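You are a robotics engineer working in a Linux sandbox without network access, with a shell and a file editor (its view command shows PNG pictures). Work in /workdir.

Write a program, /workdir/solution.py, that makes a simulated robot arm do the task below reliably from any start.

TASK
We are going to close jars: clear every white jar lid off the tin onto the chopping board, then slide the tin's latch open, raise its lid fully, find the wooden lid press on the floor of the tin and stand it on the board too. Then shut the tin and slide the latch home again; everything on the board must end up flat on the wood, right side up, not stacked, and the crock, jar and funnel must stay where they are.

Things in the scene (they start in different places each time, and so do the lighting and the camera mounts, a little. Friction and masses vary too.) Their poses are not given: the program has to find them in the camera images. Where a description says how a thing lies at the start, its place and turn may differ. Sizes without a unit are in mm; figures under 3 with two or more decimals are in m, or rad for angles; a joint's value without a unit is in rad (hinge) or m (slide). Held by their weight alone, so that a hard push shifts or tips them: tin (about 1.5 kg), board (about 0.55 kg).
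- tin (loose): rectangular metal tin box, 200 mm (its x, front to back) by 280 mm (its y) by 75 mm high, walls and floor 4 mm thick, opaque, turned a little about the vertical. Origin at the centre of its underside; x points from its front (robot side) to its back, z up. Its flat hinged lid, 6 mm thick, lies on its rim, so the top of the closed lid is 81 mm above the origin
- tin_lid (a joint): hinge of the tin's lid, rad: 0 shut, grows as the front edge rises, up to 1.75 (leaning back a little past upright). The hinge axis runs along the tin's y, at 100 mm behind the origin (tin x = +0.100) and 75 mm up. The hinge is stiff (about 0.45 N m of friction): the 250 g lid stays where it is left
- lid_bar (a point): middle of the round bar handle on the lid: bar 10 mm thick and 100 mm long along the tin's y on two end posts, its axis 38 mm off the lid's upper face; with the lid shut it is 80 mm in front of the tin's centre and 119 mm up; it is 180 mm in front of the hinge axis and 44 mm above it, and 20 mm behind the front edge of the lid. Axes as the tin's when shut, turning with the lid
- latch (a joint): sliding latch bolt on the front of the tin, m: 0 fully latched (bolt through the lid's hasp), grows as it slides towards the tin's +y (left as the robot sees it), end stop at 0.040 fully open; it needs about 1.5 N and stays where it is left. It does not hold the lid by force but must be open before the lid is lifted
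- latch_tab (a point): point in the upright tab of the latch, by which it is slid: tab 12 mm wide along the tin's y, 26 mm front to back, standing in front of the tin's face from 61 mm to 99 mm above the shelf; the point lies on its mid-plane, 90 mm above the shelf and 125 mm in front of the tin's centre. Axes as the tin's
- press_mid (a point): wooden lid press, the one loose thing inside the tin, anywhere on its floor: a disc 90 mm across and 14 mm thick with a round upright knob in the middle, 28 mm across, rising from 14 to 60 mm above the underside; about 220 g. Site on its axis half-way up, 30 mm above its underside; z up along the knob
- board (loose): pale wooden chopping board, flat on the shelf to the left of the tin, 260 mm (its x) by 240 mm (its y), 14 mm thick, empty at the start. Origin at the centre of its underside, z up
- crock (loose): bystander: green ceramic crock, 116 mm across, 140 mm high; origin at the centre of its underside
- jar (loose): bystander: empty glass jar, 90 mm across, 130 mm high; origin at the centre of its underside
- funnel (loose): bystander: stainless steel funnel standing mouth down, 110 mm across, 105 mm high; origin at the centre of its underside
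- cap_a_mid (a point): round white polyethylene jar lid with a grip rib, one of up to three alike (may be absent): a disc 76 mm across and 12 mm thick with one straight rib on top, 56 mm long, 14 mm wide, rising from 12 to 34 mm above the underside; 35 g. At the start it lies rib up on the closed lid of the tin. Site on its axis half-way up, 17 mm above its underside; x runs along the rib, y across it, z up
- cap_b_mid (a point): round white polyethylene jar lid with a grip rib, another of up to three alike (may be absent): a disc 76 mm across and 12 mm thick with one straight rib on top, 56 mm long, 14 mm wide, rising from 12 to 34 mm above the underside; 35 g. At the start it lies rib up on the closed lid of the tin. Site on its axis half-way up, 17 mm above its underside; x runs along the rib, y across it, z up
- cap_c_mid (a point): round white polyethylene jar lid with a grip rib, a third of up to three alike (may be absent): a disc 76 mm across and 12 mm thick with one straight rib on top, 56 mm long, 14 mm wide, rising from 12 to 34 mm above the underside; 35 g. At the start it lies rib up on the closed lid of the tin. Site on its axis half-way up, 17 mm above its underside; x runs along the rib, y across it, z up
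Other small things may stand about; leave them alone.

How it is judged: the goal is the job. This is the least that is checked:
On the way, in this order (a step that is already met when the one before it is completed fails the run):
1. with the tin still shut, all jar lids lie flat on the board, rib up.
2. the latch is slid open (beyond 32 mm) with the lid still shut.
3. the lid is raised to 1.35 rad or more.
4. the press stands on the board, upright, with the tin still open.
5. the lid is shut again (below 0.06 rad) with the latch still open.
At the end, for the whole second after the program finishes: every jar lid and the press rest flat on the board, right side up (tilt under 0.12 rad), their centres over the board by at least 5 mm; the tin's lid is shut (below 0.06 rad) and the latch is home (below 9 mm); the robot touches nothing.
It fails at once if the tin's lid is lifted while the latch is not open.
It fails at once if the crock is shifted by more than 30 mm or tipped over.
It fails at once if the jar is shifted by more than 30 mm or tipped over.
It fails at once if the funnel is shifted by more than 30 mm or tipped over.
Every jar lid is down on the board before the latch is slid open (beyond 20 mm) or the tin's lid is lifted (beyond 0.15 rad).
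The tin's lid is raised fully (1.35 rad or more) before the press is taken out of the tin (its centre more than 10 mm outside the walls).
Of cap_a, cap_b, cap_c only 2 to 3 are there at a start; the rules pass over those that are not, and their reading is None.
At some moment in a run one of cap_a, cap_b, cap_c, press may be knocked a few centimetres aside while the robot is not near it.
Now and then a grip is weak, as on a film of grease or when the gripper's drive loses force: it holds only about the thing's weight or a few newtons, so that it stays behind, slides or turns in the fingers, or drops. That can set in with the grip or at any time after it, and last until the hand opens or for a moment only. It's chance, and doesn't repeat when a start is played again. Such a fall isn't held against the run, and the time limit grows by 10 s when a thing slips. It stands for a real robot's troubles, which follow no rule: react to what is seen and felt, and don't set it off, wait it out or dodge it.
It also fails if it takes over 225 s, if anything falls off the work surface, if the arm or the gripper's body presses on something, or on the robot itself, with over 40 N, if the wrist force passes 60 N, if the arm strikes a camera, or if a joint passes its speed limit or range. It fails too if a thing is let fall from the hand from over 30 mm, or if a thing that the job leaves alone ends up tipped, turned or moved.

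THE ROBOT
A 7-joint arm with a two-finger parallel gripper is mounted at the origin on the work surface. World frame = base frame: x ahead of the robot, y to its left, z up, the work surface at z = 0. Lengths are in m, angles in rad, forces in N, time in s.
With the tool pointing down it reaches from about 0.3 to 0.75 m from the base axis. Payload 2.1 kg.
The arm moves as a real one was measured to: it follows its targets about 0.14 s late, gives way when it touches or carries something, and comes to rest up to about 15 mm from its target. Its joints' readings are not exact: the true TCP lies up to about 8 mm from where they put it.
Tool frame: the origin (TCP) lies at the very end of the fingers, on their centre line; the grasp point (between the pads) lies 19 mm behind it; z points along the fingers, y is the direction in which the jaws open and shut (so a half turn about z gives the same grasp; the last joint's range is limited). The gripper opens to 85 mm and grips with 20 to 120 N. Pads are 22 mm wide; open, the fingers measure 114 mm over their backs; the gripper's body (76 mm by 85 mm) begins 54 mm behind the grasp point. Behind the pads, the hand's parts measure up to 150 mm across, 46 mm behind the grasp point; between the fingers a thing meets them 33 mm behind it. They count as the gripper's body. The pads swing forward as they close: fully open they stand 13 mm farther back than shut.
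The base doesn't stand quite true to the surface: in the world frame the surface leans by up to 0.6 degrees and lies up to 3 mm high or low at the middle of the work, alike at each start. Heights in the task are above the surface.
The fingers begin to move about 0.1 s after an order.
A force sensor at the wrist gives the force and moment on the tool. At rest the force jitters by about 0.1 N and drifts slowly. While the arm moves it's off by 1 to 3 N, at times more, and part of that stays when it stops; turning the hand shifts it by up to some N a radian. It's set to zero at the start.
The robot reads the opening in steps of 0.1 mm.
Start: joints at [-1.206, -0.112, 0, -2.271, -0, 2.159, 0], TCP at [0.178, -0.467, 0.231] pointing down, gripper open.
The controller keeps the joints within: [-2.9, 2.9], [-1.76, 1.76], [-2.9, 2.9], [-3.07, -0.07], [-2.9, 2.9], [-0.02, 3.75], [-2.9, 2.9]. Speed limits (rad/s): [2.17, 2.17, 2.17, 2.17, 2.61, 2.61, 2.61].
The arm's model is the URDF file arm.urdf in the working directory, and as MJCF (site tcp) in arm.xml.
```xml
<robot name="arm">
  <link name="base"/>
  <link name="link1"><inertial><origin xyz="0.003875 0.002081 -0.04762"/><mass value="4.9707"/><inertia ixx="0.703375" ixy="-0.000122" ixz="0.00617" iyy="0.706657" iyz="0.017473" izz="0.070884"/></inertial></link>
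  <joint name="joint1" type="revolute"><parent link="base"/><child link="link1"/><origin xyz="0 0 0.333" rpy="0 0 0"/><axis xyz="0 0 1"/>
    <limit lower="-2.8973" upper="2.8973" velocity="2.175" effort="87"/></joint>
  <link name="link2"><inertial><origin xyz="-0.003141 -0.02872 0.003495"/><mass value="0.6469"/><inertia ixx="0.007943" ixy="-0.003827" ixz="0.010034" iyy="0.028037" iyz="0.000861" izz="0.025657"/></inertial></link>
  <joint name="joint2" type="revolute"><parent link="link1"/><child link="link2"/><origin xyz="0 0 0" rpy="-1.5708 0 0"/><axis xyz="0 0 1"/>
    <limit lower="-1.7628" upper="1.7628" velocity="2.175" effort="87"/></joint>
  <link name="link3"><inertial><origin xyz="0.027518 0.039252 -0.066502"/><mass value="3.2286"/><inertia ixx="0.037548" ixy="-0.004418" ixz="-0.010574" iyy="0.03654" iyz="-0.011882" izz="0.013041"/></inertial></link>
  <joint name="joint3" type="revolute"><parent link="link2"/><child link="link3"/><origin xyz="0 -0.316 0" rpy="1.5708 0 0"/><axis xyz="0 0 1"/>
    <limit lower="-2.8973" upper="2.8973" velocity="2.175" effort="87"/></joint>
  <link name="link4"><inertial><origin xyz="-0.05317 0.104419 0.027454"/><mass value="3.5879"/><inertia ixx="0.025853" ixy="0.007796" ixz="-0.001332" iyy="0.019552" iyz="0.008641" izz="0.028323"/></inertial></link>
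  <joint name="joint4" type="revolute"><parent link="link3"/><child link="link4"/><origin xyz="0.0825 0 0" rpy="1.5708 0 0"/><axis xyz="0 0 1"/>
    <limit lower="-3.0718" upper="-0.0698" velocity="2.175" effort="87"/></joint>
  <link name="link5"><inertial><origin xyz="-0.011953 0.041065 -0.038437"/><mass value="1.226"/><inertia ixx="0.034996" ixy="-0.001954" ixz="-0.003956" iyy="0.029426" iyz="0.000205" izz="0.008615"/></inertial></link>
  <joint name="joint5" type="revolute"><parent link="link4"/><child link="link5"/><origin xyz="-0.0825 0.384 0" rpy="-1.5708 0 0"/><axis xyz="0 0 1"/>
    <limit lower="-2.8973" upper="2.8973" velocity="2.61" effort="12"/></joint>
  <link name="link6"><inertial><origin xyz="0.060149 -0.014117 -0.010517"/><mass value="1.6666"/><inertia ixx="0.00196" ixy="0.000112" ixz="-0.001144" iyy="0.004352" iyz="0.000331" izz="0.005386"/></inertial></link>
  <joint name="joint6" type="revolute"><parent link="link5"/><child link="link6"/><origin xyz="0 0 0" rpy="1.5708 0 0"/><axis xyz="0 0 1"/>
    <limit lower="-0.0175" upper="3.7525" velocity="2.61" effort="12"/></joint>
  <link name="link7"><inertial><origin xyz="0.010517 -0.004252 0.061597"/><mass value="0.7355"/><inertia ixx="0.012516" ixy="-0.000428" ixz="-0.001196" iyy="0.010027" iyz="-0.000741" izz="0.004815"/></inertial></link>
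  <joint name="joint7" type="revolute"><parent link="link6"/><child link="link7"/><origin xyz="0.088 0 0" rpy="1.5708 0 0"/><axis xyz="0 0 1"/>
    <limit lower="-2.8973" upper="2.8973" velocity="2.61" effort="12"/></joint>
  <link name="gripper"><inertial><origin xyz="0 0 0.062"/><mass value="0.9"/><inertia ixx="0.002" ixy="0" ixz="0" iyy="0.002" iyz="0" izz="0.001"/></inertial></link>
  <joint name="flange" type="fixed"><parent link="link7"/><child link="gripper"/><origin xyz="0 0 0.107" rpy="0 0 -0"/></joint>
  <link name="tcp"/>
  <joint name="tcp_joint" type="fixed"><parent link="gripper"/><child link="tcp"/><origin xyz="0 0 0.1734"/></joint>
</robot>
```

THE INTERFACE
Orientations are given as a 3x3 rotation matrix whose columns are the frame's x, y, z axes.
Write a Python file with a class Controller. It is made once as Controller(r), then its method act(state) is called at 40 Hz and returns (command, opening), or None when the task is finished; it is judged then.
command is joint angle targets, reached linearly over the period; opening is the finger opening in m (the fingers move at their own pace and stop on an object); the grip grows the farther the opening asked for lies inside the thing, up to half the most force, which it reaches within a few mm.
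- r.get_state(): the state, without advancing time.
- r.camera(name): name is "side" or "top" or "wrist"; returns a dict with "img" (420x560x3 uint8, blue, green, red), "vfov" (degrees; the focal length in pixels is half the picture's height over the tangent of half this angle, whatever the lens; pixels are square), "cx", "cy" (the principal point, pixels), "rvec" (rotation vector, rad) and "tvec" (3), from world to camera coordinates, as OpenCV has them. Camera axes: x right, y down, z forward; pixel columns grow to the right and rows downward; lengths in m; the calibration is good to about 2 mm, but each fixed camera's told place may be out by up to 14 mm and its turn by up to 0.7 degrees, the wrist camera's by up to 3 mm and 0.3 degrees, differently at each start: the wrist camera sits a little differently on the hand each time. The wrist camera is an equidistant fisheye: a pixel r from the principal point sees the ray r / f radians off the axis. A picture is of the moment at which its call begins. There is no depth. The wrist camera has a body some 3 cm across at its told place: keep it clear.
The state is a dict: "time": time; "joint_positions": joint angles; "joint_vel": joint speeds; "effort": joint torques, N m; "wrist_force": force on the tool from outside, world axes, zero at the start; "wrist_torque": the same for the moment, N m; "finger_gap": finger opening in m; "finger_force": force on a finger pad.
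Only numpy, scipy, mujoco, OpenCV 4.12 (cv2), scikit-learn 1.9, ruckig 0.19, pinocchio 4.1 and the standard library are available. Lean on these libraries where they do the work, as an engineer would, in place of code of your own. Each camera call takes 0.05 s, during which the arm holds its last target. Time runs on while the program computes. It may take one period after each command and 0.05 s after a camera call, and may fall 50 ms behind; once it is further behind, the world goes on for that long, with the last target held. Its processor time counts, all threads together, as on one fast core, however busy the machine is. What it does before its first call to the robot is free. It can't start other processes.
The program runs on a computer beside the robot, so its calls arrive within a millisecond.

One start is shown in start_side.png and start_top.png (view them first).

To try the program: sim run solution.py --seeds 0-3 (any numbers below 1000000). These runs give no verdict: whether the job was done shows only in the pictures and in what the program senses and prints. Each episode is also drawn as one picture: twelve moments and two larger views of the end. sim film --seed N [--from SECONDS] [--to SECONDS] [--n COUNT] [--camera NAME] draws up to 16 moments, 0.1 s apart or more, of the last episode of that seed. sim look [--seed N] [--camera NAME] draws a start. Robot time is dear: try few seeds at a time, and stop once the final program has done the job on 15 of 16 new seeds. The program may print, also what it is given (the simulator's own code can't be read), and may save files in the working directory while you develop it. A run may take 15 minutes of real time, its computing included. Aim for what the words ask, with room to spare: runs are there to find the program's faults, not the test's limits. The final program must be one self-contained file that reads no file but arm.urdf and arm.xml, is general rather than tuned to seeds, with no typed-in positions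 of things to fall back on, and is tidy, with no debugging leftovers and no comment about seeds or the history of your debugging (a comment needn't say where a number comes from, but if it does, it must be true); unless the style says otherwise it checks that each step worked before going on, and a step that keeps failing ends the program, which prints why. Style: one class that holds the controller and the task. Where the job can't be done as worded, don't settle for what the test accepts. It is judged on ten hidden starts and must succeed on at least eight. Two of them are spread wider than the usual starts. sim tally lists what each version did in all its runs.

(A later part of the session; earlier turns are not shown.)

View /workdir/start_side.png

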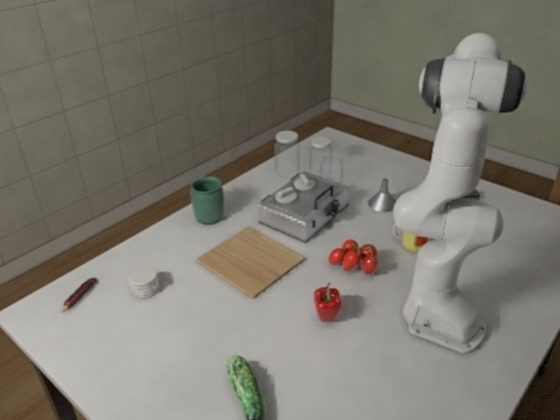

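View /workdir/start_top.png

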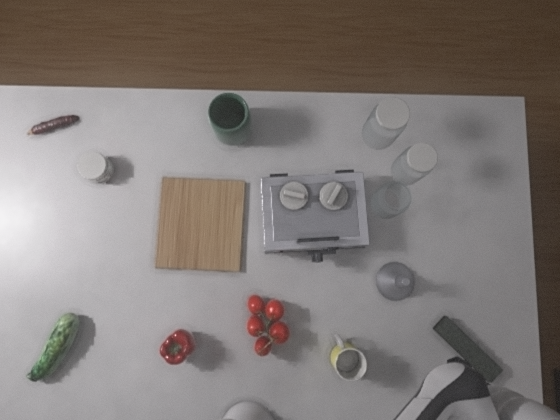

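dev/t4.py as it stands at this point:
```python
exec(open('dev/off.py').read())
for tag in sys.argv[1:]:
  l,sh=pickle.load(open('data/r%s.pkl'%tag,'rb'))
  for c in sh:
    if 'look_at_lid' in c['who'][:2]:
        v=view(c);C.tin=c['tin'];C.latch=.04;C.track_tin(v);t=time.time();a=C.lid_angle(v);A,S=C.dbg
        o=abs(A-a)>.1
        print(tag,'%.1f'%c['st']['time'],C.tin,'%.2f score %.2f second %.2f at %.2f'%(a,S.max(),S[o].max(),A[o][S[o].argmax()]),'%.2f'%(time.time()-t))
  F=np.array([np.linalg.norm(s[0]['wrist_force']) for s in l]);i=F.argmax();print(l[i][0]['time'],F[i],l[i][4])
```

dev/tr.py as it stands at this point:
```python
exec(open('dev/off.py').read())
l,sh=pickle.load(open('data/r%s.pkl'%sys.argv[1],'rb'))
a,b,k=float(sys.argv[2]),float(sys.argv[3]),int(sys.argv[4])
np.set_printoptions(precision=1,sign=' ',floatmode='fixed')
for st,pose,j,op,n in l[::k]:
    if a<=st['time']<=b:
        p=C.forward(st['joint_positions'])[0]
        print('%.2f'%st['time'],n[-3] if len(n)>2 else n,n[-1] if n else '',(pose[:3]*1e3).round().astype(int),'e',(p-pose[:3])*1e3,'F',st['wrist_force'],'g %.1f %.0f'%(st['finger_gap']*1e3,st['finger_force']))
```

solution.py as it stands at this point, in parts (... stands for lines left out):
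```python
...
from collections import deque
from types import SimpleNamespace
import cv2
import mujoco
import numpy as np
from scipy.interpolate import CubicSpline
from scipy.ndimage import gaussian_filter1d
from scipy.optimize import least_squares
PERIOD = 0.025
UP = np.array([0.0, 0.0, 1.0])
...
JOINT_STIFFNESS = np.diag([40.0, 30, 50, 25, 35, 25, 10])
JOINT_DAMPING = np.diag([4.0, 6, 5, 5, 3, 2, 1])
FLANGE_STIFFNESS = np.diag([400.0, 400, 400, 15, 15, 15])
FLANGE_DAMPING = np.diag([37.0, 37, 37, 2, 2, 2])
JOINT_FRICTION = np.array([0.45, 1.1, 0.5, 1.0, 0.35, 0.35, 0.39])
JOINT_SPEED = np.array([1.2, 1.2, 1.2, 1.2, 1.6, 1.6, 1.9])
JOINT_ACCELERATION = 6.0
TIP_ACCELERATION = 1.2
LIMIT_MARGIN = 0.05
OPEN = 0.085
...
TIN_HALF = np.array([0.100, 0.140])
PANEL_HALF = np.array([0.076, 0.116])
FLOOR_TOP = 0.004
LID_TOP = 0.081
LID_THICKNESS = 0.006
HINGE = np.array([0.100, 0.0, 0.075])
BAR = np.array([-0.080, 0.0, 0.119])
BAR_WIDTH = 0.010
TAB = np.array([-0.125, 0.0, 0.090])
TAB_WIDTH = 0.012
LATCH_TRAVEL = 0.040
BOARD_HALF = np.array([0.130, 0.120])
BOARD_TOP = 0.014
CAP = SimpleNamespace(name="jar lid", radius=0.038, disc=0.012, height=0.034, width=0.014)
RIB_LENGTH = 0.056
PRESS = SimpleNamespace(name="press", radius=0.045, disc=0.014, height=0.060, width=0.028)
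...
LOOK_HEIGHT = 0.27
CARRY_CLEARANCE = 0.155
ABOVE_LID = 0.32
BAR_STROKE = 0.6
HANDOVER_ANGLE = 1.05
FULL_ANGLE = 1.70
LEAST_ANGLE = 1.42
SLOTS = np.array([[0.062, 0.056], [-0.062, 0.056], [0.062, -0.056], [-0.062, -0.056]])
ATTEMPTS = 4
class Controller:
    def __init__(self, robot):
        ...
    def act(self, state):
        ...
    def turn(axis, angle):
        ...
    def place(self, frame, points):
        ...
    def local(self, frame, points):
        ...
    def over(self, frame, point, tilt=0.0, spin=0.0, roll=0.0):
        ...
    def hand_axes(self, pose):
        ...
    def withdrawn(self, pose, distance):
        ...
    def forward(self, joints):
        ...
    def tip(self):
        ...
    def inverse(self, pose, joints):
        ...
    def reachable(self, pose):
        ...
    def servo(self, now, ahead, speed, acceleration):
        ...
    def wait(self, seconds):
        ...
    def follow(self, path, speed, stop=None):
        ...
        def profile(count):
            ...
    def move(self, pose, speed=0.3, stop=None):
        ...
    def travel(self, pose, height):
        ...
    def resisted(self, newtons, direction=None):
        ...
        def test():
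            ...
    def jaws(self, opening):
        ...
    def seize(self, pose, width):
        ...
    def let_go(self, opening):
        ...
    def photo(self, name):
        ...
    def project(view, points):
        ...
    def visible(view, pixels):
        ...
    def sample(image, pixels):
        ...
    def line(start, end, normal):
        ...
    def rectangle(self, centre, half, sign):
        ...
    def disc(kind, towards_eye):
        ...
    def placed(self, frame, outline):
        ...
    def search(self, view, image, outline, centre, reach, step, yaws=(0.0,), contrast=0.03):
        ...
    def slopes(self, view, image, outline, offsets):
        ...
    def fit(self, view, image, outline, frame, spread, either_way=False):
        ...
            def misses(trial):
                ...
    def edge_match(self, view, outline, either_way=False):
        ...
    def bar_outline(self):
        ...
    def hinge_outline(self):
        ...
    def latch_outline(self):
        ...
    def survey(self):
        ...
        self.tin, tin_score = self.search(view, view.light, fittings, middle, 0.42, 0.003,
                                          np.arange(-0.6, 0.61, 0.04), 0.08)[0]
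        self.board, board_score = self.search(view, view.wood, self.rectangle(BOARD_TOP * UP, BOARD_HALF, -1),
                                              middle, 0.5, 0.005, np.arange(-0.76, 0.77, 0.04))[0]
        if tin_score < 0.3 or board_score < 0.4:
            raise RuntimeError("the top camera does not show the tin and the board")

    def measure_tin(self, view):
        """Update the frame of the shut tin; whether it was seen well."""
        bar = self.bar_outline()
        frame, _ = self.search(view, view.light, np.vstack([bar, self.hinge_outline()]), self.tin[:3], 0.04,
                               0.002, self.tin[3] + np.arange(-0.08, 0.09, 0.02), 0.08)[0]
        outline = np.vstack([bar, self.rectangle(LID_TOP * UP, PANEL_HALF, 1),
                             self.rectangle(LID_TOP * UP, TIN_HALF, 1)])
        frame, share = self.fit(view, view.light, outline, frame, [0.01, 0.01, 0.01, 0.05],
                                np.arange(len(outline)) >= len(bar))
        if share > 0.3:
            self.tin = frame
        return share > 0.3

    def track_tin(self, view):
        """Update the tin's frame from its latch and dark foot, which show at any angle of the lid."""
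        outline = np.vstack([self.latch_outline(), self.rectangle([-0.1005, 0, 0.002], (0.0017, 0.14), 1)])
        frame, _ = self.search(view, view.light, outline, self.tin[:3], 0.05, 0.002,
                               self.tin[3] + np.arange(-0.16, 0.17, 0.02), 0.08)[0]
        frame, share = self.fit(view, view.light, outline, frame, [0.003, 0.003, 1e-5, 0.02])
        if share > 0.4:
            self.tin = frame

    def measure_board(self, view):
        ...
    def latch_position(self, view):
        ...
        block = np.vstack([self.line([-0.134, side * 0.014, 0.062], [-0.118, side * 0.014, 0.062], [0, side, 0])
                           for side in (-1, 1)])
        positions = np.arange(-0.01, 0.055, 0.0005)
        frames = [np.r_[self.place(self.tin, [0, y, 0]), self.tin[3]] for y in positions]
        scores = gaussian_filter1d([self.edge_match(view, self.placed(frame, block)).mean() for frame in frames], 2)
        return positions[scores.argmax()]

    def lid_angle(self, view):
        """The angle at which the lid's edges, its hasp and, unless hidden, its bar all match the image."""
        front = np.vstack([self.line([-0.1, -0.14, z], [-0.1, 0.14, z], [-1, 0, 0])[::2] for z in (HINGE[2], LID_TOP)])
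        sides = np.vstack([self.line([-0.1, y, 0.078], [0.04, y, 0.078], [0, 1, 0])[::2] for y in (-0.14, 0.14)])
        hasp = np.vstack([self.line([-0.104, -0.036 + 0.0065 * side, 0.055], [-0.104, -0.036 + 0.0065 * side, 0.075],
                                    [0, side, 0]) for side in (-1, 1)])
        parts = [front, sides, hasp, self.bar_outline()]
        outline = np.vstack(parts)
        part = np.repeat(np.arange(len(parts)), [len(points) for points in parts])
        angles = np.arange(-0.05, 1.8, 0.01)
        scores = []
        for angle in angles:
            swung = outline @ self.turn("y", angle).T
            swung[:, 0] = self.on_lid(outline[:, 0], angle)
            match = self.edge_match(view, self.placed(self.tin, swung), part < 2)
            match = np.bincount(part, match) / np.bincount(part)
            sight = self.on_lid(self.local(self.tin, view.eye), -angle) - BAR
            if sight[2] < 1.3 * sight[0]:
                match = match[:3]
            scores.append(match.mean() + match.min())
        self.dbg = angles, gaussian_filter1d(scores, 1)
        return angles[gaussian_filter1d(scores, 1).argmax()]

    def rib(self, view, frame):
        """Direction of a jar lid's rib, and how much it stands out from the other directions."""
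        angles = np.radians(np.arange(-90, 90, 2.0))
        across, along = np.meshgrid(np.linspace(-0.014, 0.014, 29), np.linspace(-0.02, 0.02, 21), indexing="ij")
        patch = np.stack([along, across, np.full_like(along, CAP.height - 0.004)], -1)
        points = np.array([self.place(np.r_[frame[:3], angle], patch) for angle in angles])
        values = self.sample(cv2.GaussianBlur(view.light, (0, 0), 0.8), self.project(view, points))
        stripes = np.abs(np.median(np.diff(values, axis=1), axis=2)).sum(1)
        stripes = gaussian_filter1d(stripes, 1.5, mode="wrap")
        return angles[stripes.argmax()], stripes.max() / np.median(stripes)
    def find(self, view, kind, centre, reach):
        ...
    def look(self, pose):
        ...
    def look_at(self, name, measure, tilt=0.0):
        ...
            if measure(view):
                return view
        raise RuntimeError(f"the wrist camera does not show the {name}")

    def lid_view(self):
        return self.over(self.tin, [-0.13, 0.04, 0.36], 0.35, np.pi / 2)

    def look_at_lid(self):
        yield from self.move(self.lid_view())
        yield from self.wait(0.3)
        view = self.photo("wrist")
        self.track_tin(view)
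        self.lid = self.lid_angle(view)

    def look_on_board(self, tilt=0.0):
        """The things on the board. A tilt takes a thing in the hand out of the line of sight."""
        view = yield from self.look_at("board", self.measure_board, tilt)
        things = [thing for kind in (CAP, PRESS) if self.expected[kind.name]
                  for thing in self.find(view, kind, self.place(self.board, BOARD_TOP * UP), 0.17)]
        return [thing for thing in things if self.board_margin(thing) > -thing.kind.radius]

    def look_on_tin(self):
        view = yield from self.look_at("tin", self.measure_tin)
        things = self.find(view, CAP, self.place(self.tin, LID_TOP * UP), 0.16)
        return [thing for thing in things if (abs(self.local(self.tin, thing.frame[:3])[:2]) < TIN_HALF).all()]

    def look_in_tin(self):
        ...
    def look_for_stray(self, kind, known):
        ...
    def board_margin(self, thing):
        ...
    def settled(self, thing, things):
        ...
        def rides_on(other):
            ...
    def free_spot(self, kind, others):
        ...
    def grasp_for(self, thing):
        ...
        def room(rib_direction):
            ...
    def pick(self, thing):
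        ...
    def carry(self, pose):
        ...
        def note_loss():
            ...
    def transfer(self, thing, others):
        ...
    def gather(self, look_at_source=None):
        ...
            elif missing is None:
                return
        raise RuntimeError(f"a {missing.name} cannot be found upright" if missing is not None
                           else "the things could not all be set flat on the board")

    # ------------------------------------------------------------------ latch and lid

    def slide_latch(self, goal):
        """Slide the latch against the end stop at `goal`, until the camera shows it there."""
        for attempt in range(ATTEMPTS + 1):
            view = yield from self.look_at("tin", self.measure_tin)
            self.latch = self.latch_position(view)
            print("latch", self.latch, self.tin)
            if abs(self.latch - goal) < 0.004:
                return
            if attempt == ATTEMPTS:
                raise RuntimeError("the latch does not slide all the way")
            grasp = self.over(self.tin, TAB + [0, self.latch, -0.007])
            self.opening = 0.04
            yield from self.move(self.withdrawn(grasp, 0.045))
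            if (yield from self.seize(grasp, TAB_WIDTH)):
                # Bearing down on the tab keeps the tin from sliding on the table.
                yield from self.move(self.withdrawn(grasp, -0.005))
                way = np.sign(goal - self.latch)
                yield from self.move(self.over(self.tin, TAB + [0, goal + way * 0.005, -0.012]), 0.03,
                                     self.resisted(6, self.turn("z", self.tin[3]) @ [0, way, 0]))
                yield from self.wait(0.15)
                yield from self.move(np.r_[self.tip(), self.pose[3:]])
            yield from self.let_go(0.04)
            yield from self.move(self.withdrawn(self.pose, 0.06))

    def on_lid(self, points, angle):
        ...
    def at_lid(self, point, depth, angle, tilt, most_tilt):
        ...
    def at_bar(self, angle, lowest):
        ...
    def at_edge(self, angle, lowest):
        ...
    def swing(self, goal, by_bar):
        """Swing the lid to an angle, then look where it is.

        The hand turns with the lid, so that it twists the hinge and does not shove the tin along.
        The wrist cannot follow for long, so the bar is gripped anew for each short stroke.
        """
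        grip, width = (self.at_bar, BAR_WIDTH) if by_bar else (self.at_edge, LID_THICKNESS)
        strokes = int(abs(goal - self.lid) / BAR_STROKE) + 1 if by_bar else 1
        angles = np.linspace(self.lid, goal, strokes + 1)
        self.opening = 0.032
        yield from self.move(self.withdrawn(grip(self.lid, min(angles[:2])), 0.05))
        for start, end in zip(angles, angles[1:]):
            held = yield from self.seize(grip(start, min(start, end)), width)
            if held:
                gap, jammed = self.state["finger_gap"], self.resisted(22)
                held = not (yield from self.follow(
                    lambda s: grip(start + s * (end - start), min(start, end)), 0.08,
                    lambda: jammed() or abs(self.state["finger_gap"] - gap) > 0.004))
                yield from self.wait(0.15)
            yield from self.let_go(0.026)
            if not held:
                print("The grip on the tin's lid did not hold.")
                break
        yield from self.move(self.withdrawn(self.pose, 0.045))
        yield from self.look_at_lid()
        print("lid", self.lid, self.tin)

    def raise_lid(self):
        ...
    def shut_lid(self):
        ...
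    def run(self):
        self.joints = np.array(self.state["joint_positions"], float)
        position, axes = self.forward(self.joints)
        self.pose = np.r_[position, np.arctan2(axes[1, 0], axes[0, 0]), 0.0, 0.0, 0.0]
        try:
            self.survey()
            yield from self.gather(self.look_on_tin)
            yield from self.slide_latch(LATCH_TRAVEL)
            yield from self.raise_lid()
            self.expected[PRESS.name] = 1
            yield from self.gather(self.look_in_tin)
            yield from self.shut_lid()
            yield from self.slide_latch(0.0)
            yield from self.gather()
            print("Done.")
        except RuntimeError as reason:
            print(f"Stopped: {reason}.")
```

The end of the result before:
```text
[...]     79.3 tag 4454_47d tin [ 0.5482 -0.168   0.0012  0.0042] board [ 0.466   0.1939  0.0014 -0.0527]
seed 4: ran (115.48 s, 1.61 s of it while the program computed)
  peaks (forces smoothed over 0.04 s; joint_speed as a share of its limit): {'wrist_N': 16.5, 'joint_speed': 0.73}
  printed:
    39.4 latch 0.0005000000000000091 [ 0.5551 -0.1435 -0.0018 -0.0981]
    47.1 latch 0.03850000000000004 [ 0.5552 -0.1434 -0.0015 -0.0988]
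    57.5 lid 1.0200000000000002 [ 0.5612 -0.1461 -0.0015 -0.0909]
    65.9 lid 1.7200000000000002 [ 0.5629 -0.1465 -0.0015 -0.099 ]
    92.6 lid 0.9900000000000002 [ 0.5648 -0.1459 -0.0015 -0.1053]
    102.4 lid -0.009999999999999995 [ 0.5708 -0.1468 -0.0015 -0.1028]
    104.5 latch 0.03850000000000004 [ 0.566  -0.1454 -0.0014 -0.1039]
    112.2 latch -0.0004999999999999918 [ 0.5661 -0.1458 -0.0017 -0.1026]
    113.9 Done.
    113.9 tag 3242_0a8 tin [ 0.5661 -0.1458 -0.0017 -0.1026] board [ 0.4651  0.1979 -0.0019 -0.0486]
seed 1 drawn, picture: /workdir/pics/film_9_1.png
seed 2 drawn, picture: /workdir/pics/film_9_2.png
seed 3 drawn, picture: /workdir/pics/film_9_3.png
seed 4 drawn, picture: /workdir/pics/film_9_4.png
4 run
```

```bash
cd /workdir; cat > dev/t5.py <<'E'
exec(open('dev/off.py').read())
ims=[]
for tag,t in [a.split(':') for a in sys.argv[1:]]:
  l,sh=pickle.load(open('data/r%s.pkl'%tag,'rb'))
  c=min(sh,key=lambda c:abs(c['st']['time']-float(t)))
  v=view(c);C.tin=c['tin'];C.latch=.04
  if 'look_at_lid' in c['who'][:2]:
      C.track_tin(v);a=C.lid_angle(v);print(C.tin,a)
      draw(v,C.placed(C.tin,np.vstack([C.latch_outline(),C.rectangle([0,0,.075],TIN_HALF,1),C.line([-.1,-.14,.002],[-.1,.14,.002],[1,0,0])])))
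      o=np.vstack([C.rectangle(LID_TOP*UP,TIN_HALF,1),C.bar_outline()]);o[:,0]=C.on_lid(o[:,0],a);draw(v,C.placed(C.tin,o),(0,255,0))
  else:
      print(C.measure_tin(v),C.tin);draw(v,C.placed(C.tin,np.vstack([C.bar_outline(),C.rectangle(LID_TOP*UP,TIN_HALF,1),C.rectangle(LID_TOP*UP,PANEL_HALF,1)])))
  ims.append(cv2.resize(v.img[:300],None,fx=1.5,fy=1.5,interpolation=cv2.INTER_CUBIC))
sheet(ims,2)
E
python3 dev/t5.py 5721_523:7 5721_523:29.3 5721_523:37.2 5721_523:42.5 4454_47d:55.6 3242_0a8:102.4; python3 dev/tr.py 4454_47d 65.5 68 3
```

View /workdir/m.png

```text
True [0.5473 0.0161 0.0027 0.1081]
True [0.5479 0.016  0.0033 0.1093]
True [0.5496 0.0173 0.0098 0.13  ]
True [0.5469 0.0605 0.0062 0.1205]
[ 0.5483 -0.1687  0.0012  0.0044] 1.7300000000000002
[ 0.5707 -0.1483 -0.0015 -0.1027] -0.009999999999999995
65.51 carry follow [ 421  100  194] e [-0.5 -1.5 -1.1] F [-2.4 -0.2 -4.1] g 26.1 59
65.58 carry follow [ 412  118  194] e [-0.8 -1.5 -1.0] F [-0.5  1.7 -2.7] g 26.1 59
65.66 carry follow [ 406  131  194] e [-0.9 -1.0 -0.5] F [-0.6  2.0 -1.5] g 27.1 22
65.73 carry follow [ 403  138  194] e [-1.1 -0.4 -0.2] F [-1.3  1.3 -2.6] g 25.5 59
65.81 carry follow [ 401  141  194] e [-1.1  0.1 -0.2] F [-0.8  1.2 -3.0] g 25.5 59
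65.88 carry follow [ 401  141  194] e [-1.0  0.1 -0.2] F [-0.4  0.3 -2.5] g 25.5 59
65.96 carry follow [ 401  141  194] e [-0.9 -0.1  0.0] F [-0.7  0.1 -1.6] g 25.5 59
66.03 carry follow [ 401  141  190] e [-0.4 -0.1  0.8] F [-1.1 -0.5 -0.1] g 25.5 59
66.11 carry follow [ 401  141  179] e [-0.7 -0.2  1.3] F [-0.9  1.3  0.5] g 25.5 59
66.18 carry follow [ 401  141  163] e [-1.2 -0.4  1.5] F [-1.9  1.8 -0.7] g 25.5 59
66.26 carry follow [ 401  141  144] e [-1.1 -0.4  1.4] F [-2.4  0.6 -2.7] g 25.5 59
66.33 carry follow [ 401  141  126] e [-0.4 -0.2  1.2] F [-1.0  0.9 -3.3] g 25.5 59
66.41 carry follow [ 401  141  111] e [ 0.2  0.0  0.8] F [-0.0  1.3 -4.9] g 25.5 59
66.48 carry follow [ 401  141  103] e [ 0.4  0.1  0.3] F [-0.3  0.6 -5.3] g 25.5 59
66.56 carry follow [ 401  141  101] e [ 0.3  0.0 -0.2] F [-0.2  0.3 -3.4] g 25.5 59
66.63 gather wait [ 401  141  101] e [ 0.3  0.0 -0.2] F [-0.9 -0.1 -2.4] g 25.5 59
66.71 gather wait [ 401  141  101] e [ 0.3  0.0 -0.2] F [-0.7  0.3 -2.6] g 25.5 59
66.78 transfer follow [ 401  141  101] e [ 0.3  0.0 -0.2] F [-0.9  0.1 -2.6] g 25.5 59
66.86 transfer follow [ 401  141  100] e [ 0.3  0.0  0.1] F [-0.7  0.3 -2.4] g 25.5 59
66.93 transfer follow [ 401  141   99] e [ 0.5  0.1  0.8] F [-0.3  0.1 -1.7] g 25.5 59
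67.01 transfer follow [ 401  141   97] e [ 0.8  0.2  1.3] F [-0.5  0.1 -1.4] g 25.5 59
67.08 transfer follow [ 401  141   93] e [ 0.6  0.1  1.2] F [-0.5  0.2 -1.8] g 25.5 59
67.16 transfer follow [ 401  141   88] e [ 0.2 -0.0  0.8] F [-1.5  0.2 -1.9] g 25.5 59
67.23 transfer follow [ 401  141   83] e [ 0.0 -0.1  0.6] F [-1.3  0.5 -2.4] g 25.5 59
67.31 transfer follow [ 401  141   77] e [ 0.3 -0.0  0.6] F [-1.1  0.6 -1.8] g 25.5 59
67.38 transfer follow [ 401  141   70] e [ 0.6  0.1  0.8] F [-1.2  0.9 -2.2] g 25.5 59
67.46 transfer follow [ 401  141   65] e [ 1.0  0.2  1.0] F [ 0.1 -0.4 -2.5] g 25.5 59
67.53 transfer follow [ 401  141   59] e [ 1.3  0.3  2.1] F [ 0.1  1.0  1.6] g 25.4 59
67.61 gather wait [ 401  141   55] e [ 2.6  0.8  6.3] F [-2.2 -0.6  5.9] g 25.5 60
67.68 gather wait [ 401  141   55] e [ 2.7  0.8  6.2] F [-3.2 -0.7  8.7] g 25.5 60
67.76 carry follow [ 401  141   56] e [ 2.8  0.8  6.0] F [-1.1 -0.1  1.2] g 25.4 60
67.83 carry follow [ 401  141   59] e [ 2.2  0.6  3.2] F [-0.4  0.7 -3.7] g 25.4 59
67.91 carry follow [ 401  141   69] e [ 0.4  0.0 -1.9] F [-0.9  0.3 -4.8] g 25.4 59
67.98 carry follow [ 401  141   85] e [-0.8 -0.4 -6.0] F [-3.4  0.9 -5.2] g 25.4 59
```

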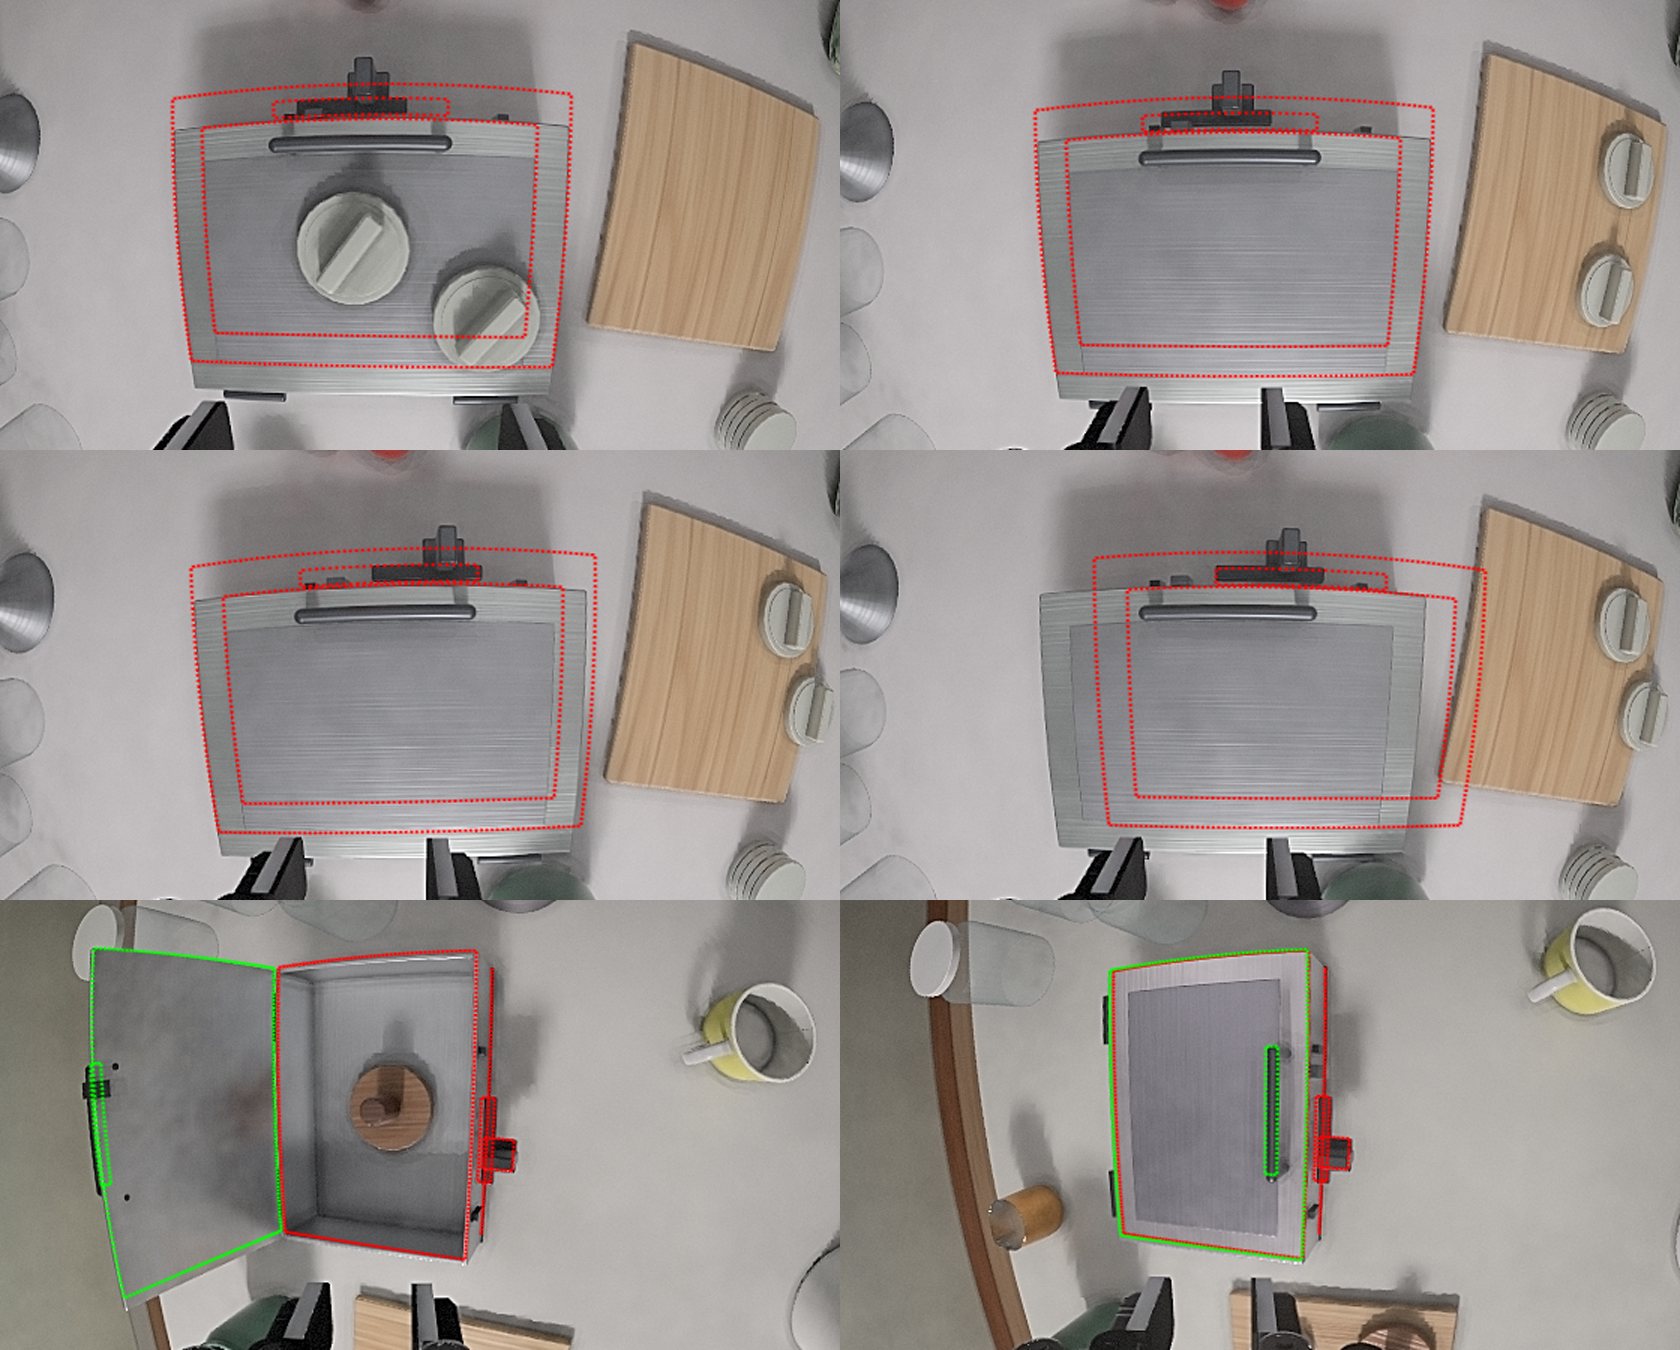

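```bash
cd /workdir; python3 - <<'E'
exec(open('dev/ed.py').read())
cut("    def lid_angle","    def rib",'''    def lid_angle(self, view):
        """The angle at which the lid's edges, its hasp and what shows of its bar best match the image."""
        front = np.vstack([self.line([-0.1, -0.14, z], [-0.1, 0.14, z], [-1, 0, 0])[::2] for z in (HINGE[2], LID_TOP)])
        sides = np.vstack([self.line([-0.1, y, 0.078], [0.02, y, 0.078], [0, 1, 0])[::2] for y in (-0.14, 0.14)])
        hasp = np.vstack([self.line([-0.104, -0.036 + 0.0065 * side, 0.055], [-0.104, -0.036 + 0.0065 * side, 0.075],
                                    [0, side, 0]) for side in (-1, 1)])
        angles = np.arange(-0.05, 1.8, 0.01)
        scores = []
        for angle in angles:
            sight = self.on_lid(self.local(self.tin, view.eye), -angle) - BAR
            across = np.array([sight[2], 0, -sight[0]]) / np.hypot(sight[0], sight[2])
            bar = np.vstack([self.line(BAR + normal * BAR_WIDTH / 2 - [0, 0.045, 0],
                                       BAR + normal * BAR_WIDTH / 2 + [0, 0.045, 0], normal)[::2]
                             for normal in (across, -across)])
            if sight[2] < 0:
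                passing = bar[:, 0, 0] + (HINGE[2] - bar[:, 0, 2]) * sight[0] / sight[2]
                bar = bar[passing < -TIN_HALF[0] - 0.002]
            parts = [points for points in (front, sides, hasp, bar) if len(points)]
            part = np.repeat(np.arange(len(parts)), [len(points) for points in parts])
            outline = np.vstack(parts)
            swung = outline @ self.turn("y", angle).T
            swung[:, 0] = self.on_lid(outline[:, 0], angle)
            match = np.bincount(part, self.edge_match(view, self.placed(self.tin, swung), part < 2)) / np.bincount(part)
            scores.append(match.sum() / 4 + match.min())
        self.dbg = angles, gaussian_filter1d(scores, 1)
        return angles[gaussian_filter1d(scores, 1).argmax()]

''')
cut("    def measure_tin","    def track_tin",'''    def measure_tin(self, view):
        """Update the frame of the shut tin; whether it was seen well."""
        fittings = np.vstack([self.bar_outline(), self.hinge_outline()])
        starts = self.search(view, view.light, np.vstack([fittings, self.latch_outline()]), self.tin[:3], 0.045,
                             0.002, self.tin[3] + np.arange(-0.08, 0.09, 0.02), 0.08)[:3]
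        outline = np.vstack([fittings, self.rectangle(LID_TOP * UP, PANEL_HALF, 1),
                             self.rectangle(LID_TOP * UP, TIN_HALF, 1)])
        either_way = np.arange(len(outline)) >= len(fittings)
        frame, share = max((self.fit(view, view.light, outline, start, [0.01, 0.01, 0.01, 0.05], either_way)
                            for start in [self.tin] + [start for start, _ in starts]), key=lambda result: result[1])
        self.dbg = share
        if share > 0.4:
            self.tin = frame
        return share > 0.4

''')
save()
E
python3 dev/t4.py 4605_903 8623_f65 4454_47d 3242_0a8
cat > dev/t6.py <<'E'
exec(open('dev/off.py').read())
for tag in sys.argv[1:]:
  l,sh=pickle.load(open('data/r%s.pkl'%tag,'rb'))
  C.latch=0;C.expected={CAP.name:2,PRESS.name:1}
  for c in sh:
    if c['name']=='top': R.c=c;C.state=c['st'];C.survey();print(tag,'survey',C.tin)
    if c['who'][1]=='look_at' and c['who'][2] in('look_on_tin','slide_latch'):
        v=view(c);t=time.time();ok=C.measure_tin(v);C.latch=C.latch_position(v);print('  %.1f'%c['st']['time'],ok,'%.2f'%C.dbg,C.tin,'%.4f'%C.latch,'%.2f'%(time.time()-t))
E
python3 dev/t6.py 5721_523 4605_903 8623_f65 4454_47d 3242_0a8;python3 dev/t5.py 4454_47d:55.6 4454_47d:79 8623_f65:56.6 8623_f65:48
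```

View /workdir/m.png

```text
4605_903 65.8 [ 0.5682 -0.0015  0.0024 -0.1173] 1.02 score 0.94 second 0.41 at 0.02 0.09
4605_903 79.3 [ 0.5685 -0.0019  0.0024 -0.115 ] 1.78 score 0.73 second 0.68 at 1.66 0.09
4605_903 97.9 [ 0.5685 -0.0014  0.0024 -0.1146] 1.78 score 0.70 second 0.70 at 1.66 0.09
40.4083 28.445028369619138 ['run', 'gather', 'transfer', 'move', 'follow']
8623_f65 48.6 [ 0.6054 -0.1135  0.0005 -0.0975] 1.04 score 0.87 second 0.30 at -0.02 0.10
8623_f65 56.6 [ 0.6055 -0.1134  0.0005 -0.0967] 1.65 score 0.96 second 0.56 at 1.76 0.09
8623_f65 73.9 [ 0.6054 -0.1134  0.0005 -0.0976] 1.65 score 0.96 second 0.56 at 1.76 0.10
12.725 22.526639720741798 ['run', 'gather', 'transfer', 'wait']
4454_47d 47.7 [ 0.5464 -0.1677  0.0012  0.0208] 1.03 score 0.77 second 0.36 at 0.57 0.09
4454_47d 55.6 [ 0.5483 -0.1687  0.0012  0.0044] 1.68 score 0.53 second 0.33 at 0.58 0.10
4454_47d 79.3 [ 0.5482 -0.1688  0.0012  0.0044] 1.68 score 0.36 second 0.26 at -0.04 0.09
24.5917 16.19728643158061 ['run', 'gather', 'transfer', 'move', 'follow']
3242_0a8 57.5 [ 0.561  -0.1476 -0.0015 -0.0907] 1.03 score 0.79 second 0.43 at -0.02 0.09
3242_0a8 65.9 [ 0.5628 -0.148  -0.0015 -0.099 ] 1.69 score 0.70 second 0.36 at -0.05 0.09
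3242_0a8 83.8 [ 0.5627 -0.1481 -0.0015 -0.0996] 1.68 score 0.66 second 0.63 at 1.79 0.09
3242_0a8 92.6 [ 0.5647 -0.1474 -0.0015 -0.1053] 1.00 score 0.88 second 0.38 at -0.03 0.09
3242_0a8 102.4 [ 0.5707 -0.1483 -0.0015 -0.1027] -0.01 score 1.12 second 0.43 at 0.11 0.09
22.9917 29.533800501049104 ['run', 'gather', 'transfer', 'wait']
5721_523 survey [0.554 0.035 0.    0.12 ]
  6.5 True 0.72 [0.5696 0.0185 0.0029 0.1088] 0.0005 0.18
  17.1 True 0.74 [0.5698 0.0184 0.0028 0.1102] 0.0000 0.17
  28.5 True 0.68 [0.5694 0.0184 0.0028 0.1102] 0.0005 0.17
  29.3 True 0.71 [0.5695 0.0183 0.0028 0.1085] 0.0000 0.17
  37.2 True 0.71 [0.5733 0.017  0.0028 0.126 ] 0.0395 0.17
  42.5 True 0.73 [0.5744 0.018  0.0031 0.1163] 0.0395 0.17
  47.7 True 0.77 [0.5746 0.0182 0.0028 0.1138] 0.0400 0.17
  55.1 True 0.71 [0.5723 0.0271 0.003  0.033 ] 0.0395 0.17
4605_903 survey [ 0.566 -0.004  0.    -0.12 ]
  8.4 True 0.65 [ 0.5621 -0.0034  0.0029 -0.1127] 0.0010 0.16
  15.9 True 0.69 [ 0.5621 -0.0035  0.0025 -0.1121] 0.0015 0.17
  23.4 True 0.69 [ 0.562  -0.0035  0.0027 -0.1123] 0.0015 0.16
  34.6 True 0.69 [ 0.5622 -0.0036  0.0024 -0.112 ] 0.0015 0.16
  45.2 True 0.69 [ 0.562  -0.0035  0.0029 -0.1117] 0.0015 0.16
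  46.0 True 0.68 [ 0.5622 -0.0036  0.0027 -0.1123] 0.0015 0.16
  54.0 True 0.68 [ 0.5623 -0.003   0.0025 -0.1174] 0.0400 0.16
8623_f65 survey [ 0.608 -0.112  0.    -0.12 ]
  5.8 True 0.57 [ 0.6023 -0.1117  0.0027 -0.0972] 0.0015 0.19
  16.9 True 0.61 [ 0.6021 -0.1123  0.     -0.093 ] 0.0030 0.18
  29.2 True 0.60 [ 0.6021 -0.1124  0.0005 -0.0928] 0.0035 0.18
  30.0 True 0.62 [ 0.6022 -0.1125  0.0009 -0.0928] 0.0035 0.18
  37.8 True 0.62 [ 0.6018 -0.1122  0.0005 -0.0994] 0.0405 0.17
4454_47d survey [ 0.536 -0.172  0.     0.   ]
  5.6 True 0.66 [ 0.5407 -0.1649  0.0033  0.0236] 0.0025 0.18
  16.3 True 0.69 [ 0.5406 -0.1647  0.0024  0.0235] 0.0030 0.18
  29.0 True 0.69 [ 0.5407 -0.1645  0.0018  0.0257] 0.0025 0.18
  29.9 True 0.66 [ 0.5406 -0.1644  0.0015  0.0241] 0.0025 0.17
  37.4 True 0.67 [ 0.5407 -0.1644  0.0016  0.0264] 0.0390 0.17
3242_0a8 survey [ 0.539 -0.139  0.    -0.12 ]
  5.7 True 0.60 [ 0.5537 -0.1435 -0.0028 -0.0984] 0.0005 0.18
  16.0 True 0.72 [ 0.5551 -0.1433 -0.0023 -0.0995] 0.0000 0.16
  27.3 True 0.75 [ 0.5553 -0.1434 -0.002  -0.099 ] 0.0000 0.17
  38.6 True 0.75 [ 0.5551 -0.1435 -0.0017 -0.0994] 0.0005 0.16
  39.4 True 0.74 [ 0.5551 -0.1435 -0.0018 -0.098 ] 0.0005 0.16
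  47.1 True 0.69 [ 0.5552 -0.1434 -0.0013 -0.0985] 0.0385 0.16
  104.5 True 0.72 [ 0.5661 -0.1454 -0.0013 -0.1043] 0.0385 0.17
  112.2 True 0.74 [ 0.5662 -0.1457 -0.0016 -0.1027] -0.0005 0.17
[ 0.5483 -0.1687  0.0012  0.0044] 1.6800000000000004
[ 0.5482 -0.1688  0.0012  0.0044] 1.6800000000000004
[ 0.6055 -0.1134  0.0005 -0.0967] 1.6500000000000004
[ 0.6054 -0.1135  0.0005 -0.0975] 1.0400000000000003
```

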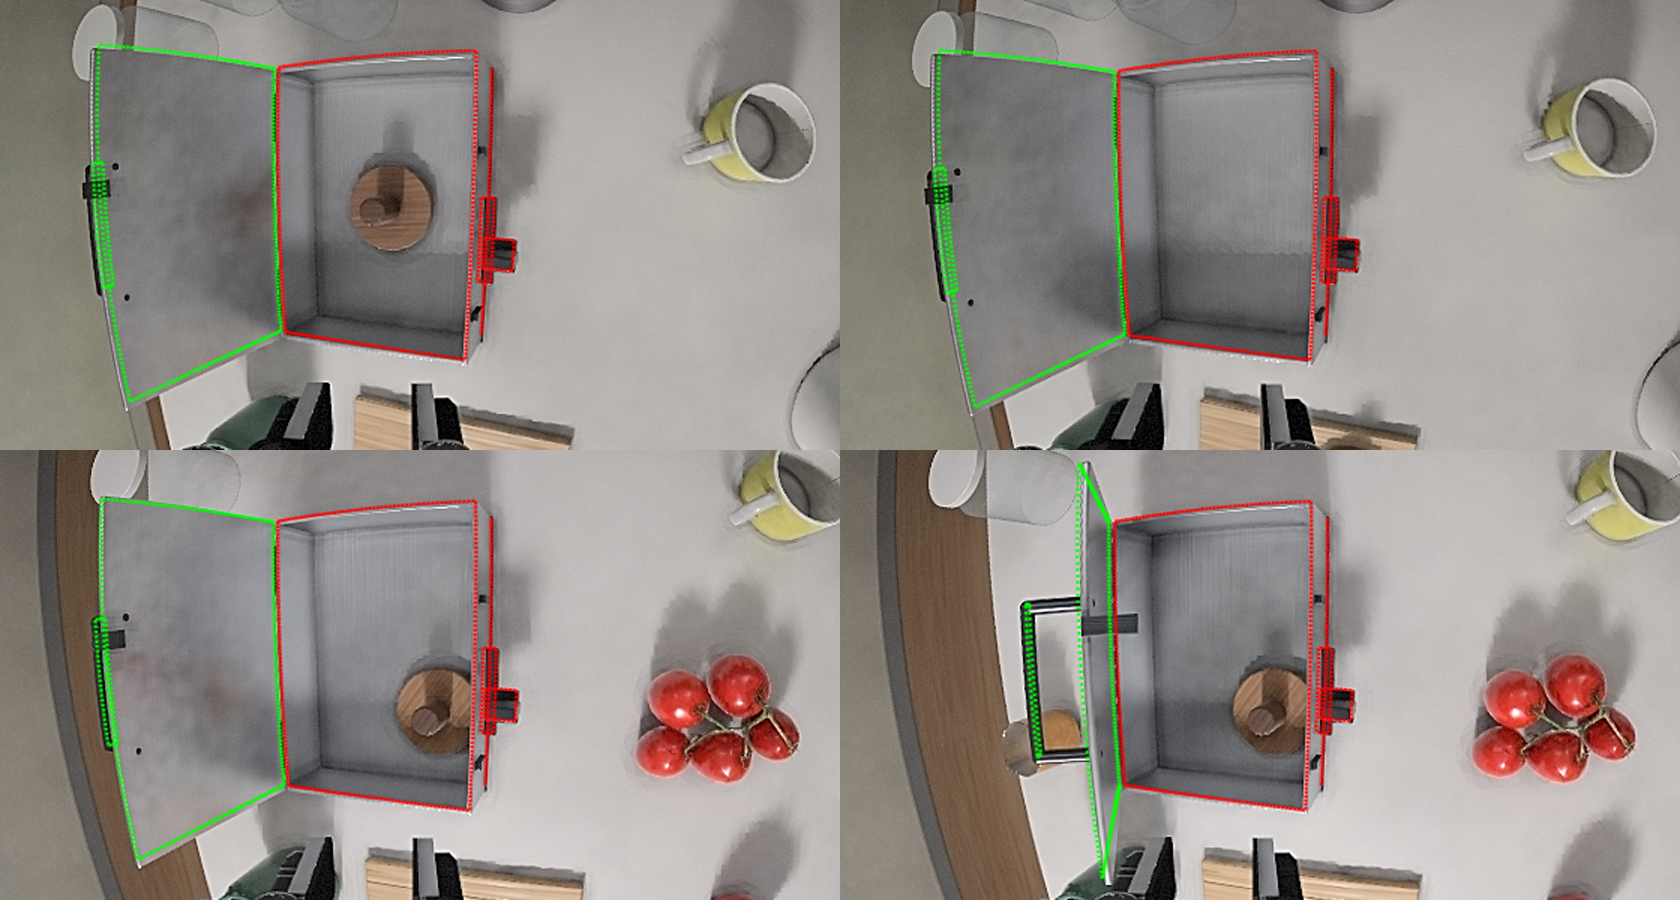

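```bash
cd /workdir; cat > dev/t7.py <<'E'
exec(open('dev/off.py').read())
l,sh=pickle.load(open('data/r3242_0a8.pkl','rb'))
c=min(sh,key=lambda c:abs(c['st']['time']-102.4));v=view(c);C.tin=c['tin'];C.latch=.04
C.track_tin(v);print(C.tin);C.measure_tin(v);print(C.tin,C.dbg)
o=np.vstack([C.bar_outline(),C.hinge_outline(),C.rectangle(LID_TOP*UP,PANEL_HALF,1)])
f,s=C.fit(v,v.light,o,np.r_[C.tin,0,0],[.01,.01,.01,.05,.02,.02]);print(f,s)
ims=[]
def zoom(v,outl,box,k=6):
    x0,y0,x1,y1=box;im=cv2.resize(v.img[y0:y1,x0:x1],None,fx=k,fy=k,interpolation=cv2.INTER_CUBIC)
    for p in C.project(v,outl[:,0]): cv2.circle(im,(int((p[0]-x0+.5)*k),int((p[1]-y0+.5)*k)),1,(0,0,255),-1)
    return im
o=np.vstack([C.latch_outline(),C.rectangle([-0.1005, 0, 0.002], (0.0017, 0.14), 1),C.rectangle(LID_TOP*UP,TIN_HALF,1),C.bar_outline(),C.hinge_outline()])
ims.append(zoom(v,C.placed(C.tin,o),(170,20,360,260),4))
l,sh=pickle.load(open('data/r4454_47d.pkl','rb'))
c=min(sh,key=lambda c:abs(c['st']['time']-55.6));v=view(c);C.tin=c['tin'];C.track_tin(v)
o=np.vstack([C.latch_outline(),C.rectangle([-0.1005, 0, 0.002], (0.0017, 0.14), 1),C.rectangle(.075*UP,TIN_HALF,1)])
ims.append(zoom(v,C.placed(C.tin,o),(170,20,360,260),4))
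sheet(ims,2)
E
python3 dev/t7.py; python3 dev/tr.py 3242_0a8 21.5 23.6 3
```

View /workdir/m.png

```text
[ 0.5707 -0.1483 -0.0015 -0.1027]
[ 0.5695 -0.1454  0.0033 -0.1039] 0.7765567765567766
[ 0.5738 -0.1458 -0.0001 -0.1002  0.0066 -0.036 ] 0.954248366013072
21.54 carry follow [ 406  257  131] e [ 0.7  0.2 -0.4] F [ 0.4 -0.3 -0.3] g 12.6 61
21.62 carry follow [ 406  257  112] e [ 0.9  0.3 -0.6] F [ 0.5 -1.1 -1.3] g 12.6 61
21.69 carry follow [ 406  257   95] e [ 0.8  0.3 -0.2] F [ 1.3 -0.9 -1.8] g 12.6 61
21.77 carry follow [ 406  257   83] e [ 0.6  0.2  0.5] F [ 1.5 -0.3 -2.1] g 12.6 61
21.84 carry follow [ 406  257   77] e [ 0.3 -0.0  1.1] F [ 0.8 -0.3 -1.6] g 12.6 61
21.92 carry follow [ 406  257   76] e [ 0.3 -0.0  1.2] F [ 1.1 -0.6 -0.4] g 12.6 61
21.99 gather wait [ 406  257   76] e [ 0.2 -0.0  1.2] F [ 1.4 -0.4 -0.0] g 12.6 61
22.07 gather wait [ 406  257   76] e [ 0.3 -0.0  1.2] F [ 1.4 -0.7 -0.0] g 12.6 61
22.14 transfer follow [ 406  257   76] e [ 0.2 -0.1  1.0] F [ 1.6 -0.4  0.1] g 12.6 61
22.22 transfer follow [ 406  257   76] e [ 0.2 -0.1  0.8] F [ 1.7 -0.3 -0.3] g 12.6 61
22.29 transfer follow [ 406  257   74] e [ 0.3  0.0  0.3] F [ 1.8 -1.0 -0.2] g 12.6 61
22.37 transfer follow [ 406  257   71] e [ 0.4  0.0 -0.2] F [ 2.8 -0.3 -0.4] g 12.6 61
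22.44 transfer follow [ 406  257   67] e [ 0.4  0.1 -0.4] F [ 1.7  0.2 -0.3] g 12.6 61
22.52 transfer follow [ 406  257   62] e [ 0.5  0.1 -0.3] F [ 1.9 -0.2 -0.5] g 12.6 61
22.59 transfer follow [ 406  257   56] e [ 0.7  0.2  0.0] F [ 1.7 -0.6 -1.1] g 12.6 61
22.67 transfer follow [ 406  257   50] e [ 0.8  0.3  0.3] F [ 1.5 -0.4 -0.3] g 12.6 61
22.74 transfer follow [ 406  257   44] e [ 0.8  0.2  0.4] F [ 0.6 -0.6  0.5] g 12.6 61
22.82 transfer follow [ 406  257   38] e [ 0.6  0.2  0.3] F [ 0.4 -0.5 -0.1] g 12.6 61
22.89 transfer follow [ 406  257   34] e [ 0.4  0.0  0.2] F [ 1.6 -1.5 -0.3] g 12.6 61
22.97 transfer follow [ 406  257   30] e [ 0.3 -0.0  0.1] F [ 1.6 -0.7 -0.8] g 12.6 61
23.04 gather wait [ 406  257   29] e [ 0.8  0.3  0.5] F [ 2.1  0.4 -0.0] g 12.6 61
23.12 let_go wait [ 406  257   29] e [ 0.9  0.2  0.5] F [ 1.2 -0.7  0.2] g 12.6 61
23.19 let_go wait [ 406  257   29] e [ 0.8  0.2  0.5] F [ 1.4 -0.5  0.2] g 12.6 61
23.27 let_go wait [ 406  257   29] e [ 0.8  0.3  0.5] F [ 1.4 -0.7  0.4] g 22.3 0
23.34 let_go wait [ 406  257   29] e [ 0.8  0.3  0.5] F [ 1.3 -0.6  0.2] g 33.5 0
23.42 let_go wait [ 406  257   29] e [ 0.8  0.3  0.5] F [ 1.1 -0.5 -0.0] g 36.6 0
23.49 let_go wait [ 406  257   29] e [ 0.9  0.2  0.5] F [ 1.3 -0.5  0.1] g 36.6 0
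23.57 travel follow [ 406  257   29] e [ 0.8  0.3  0.4] F [ 1.4 -0.6  0.3] g 36.6 0
```

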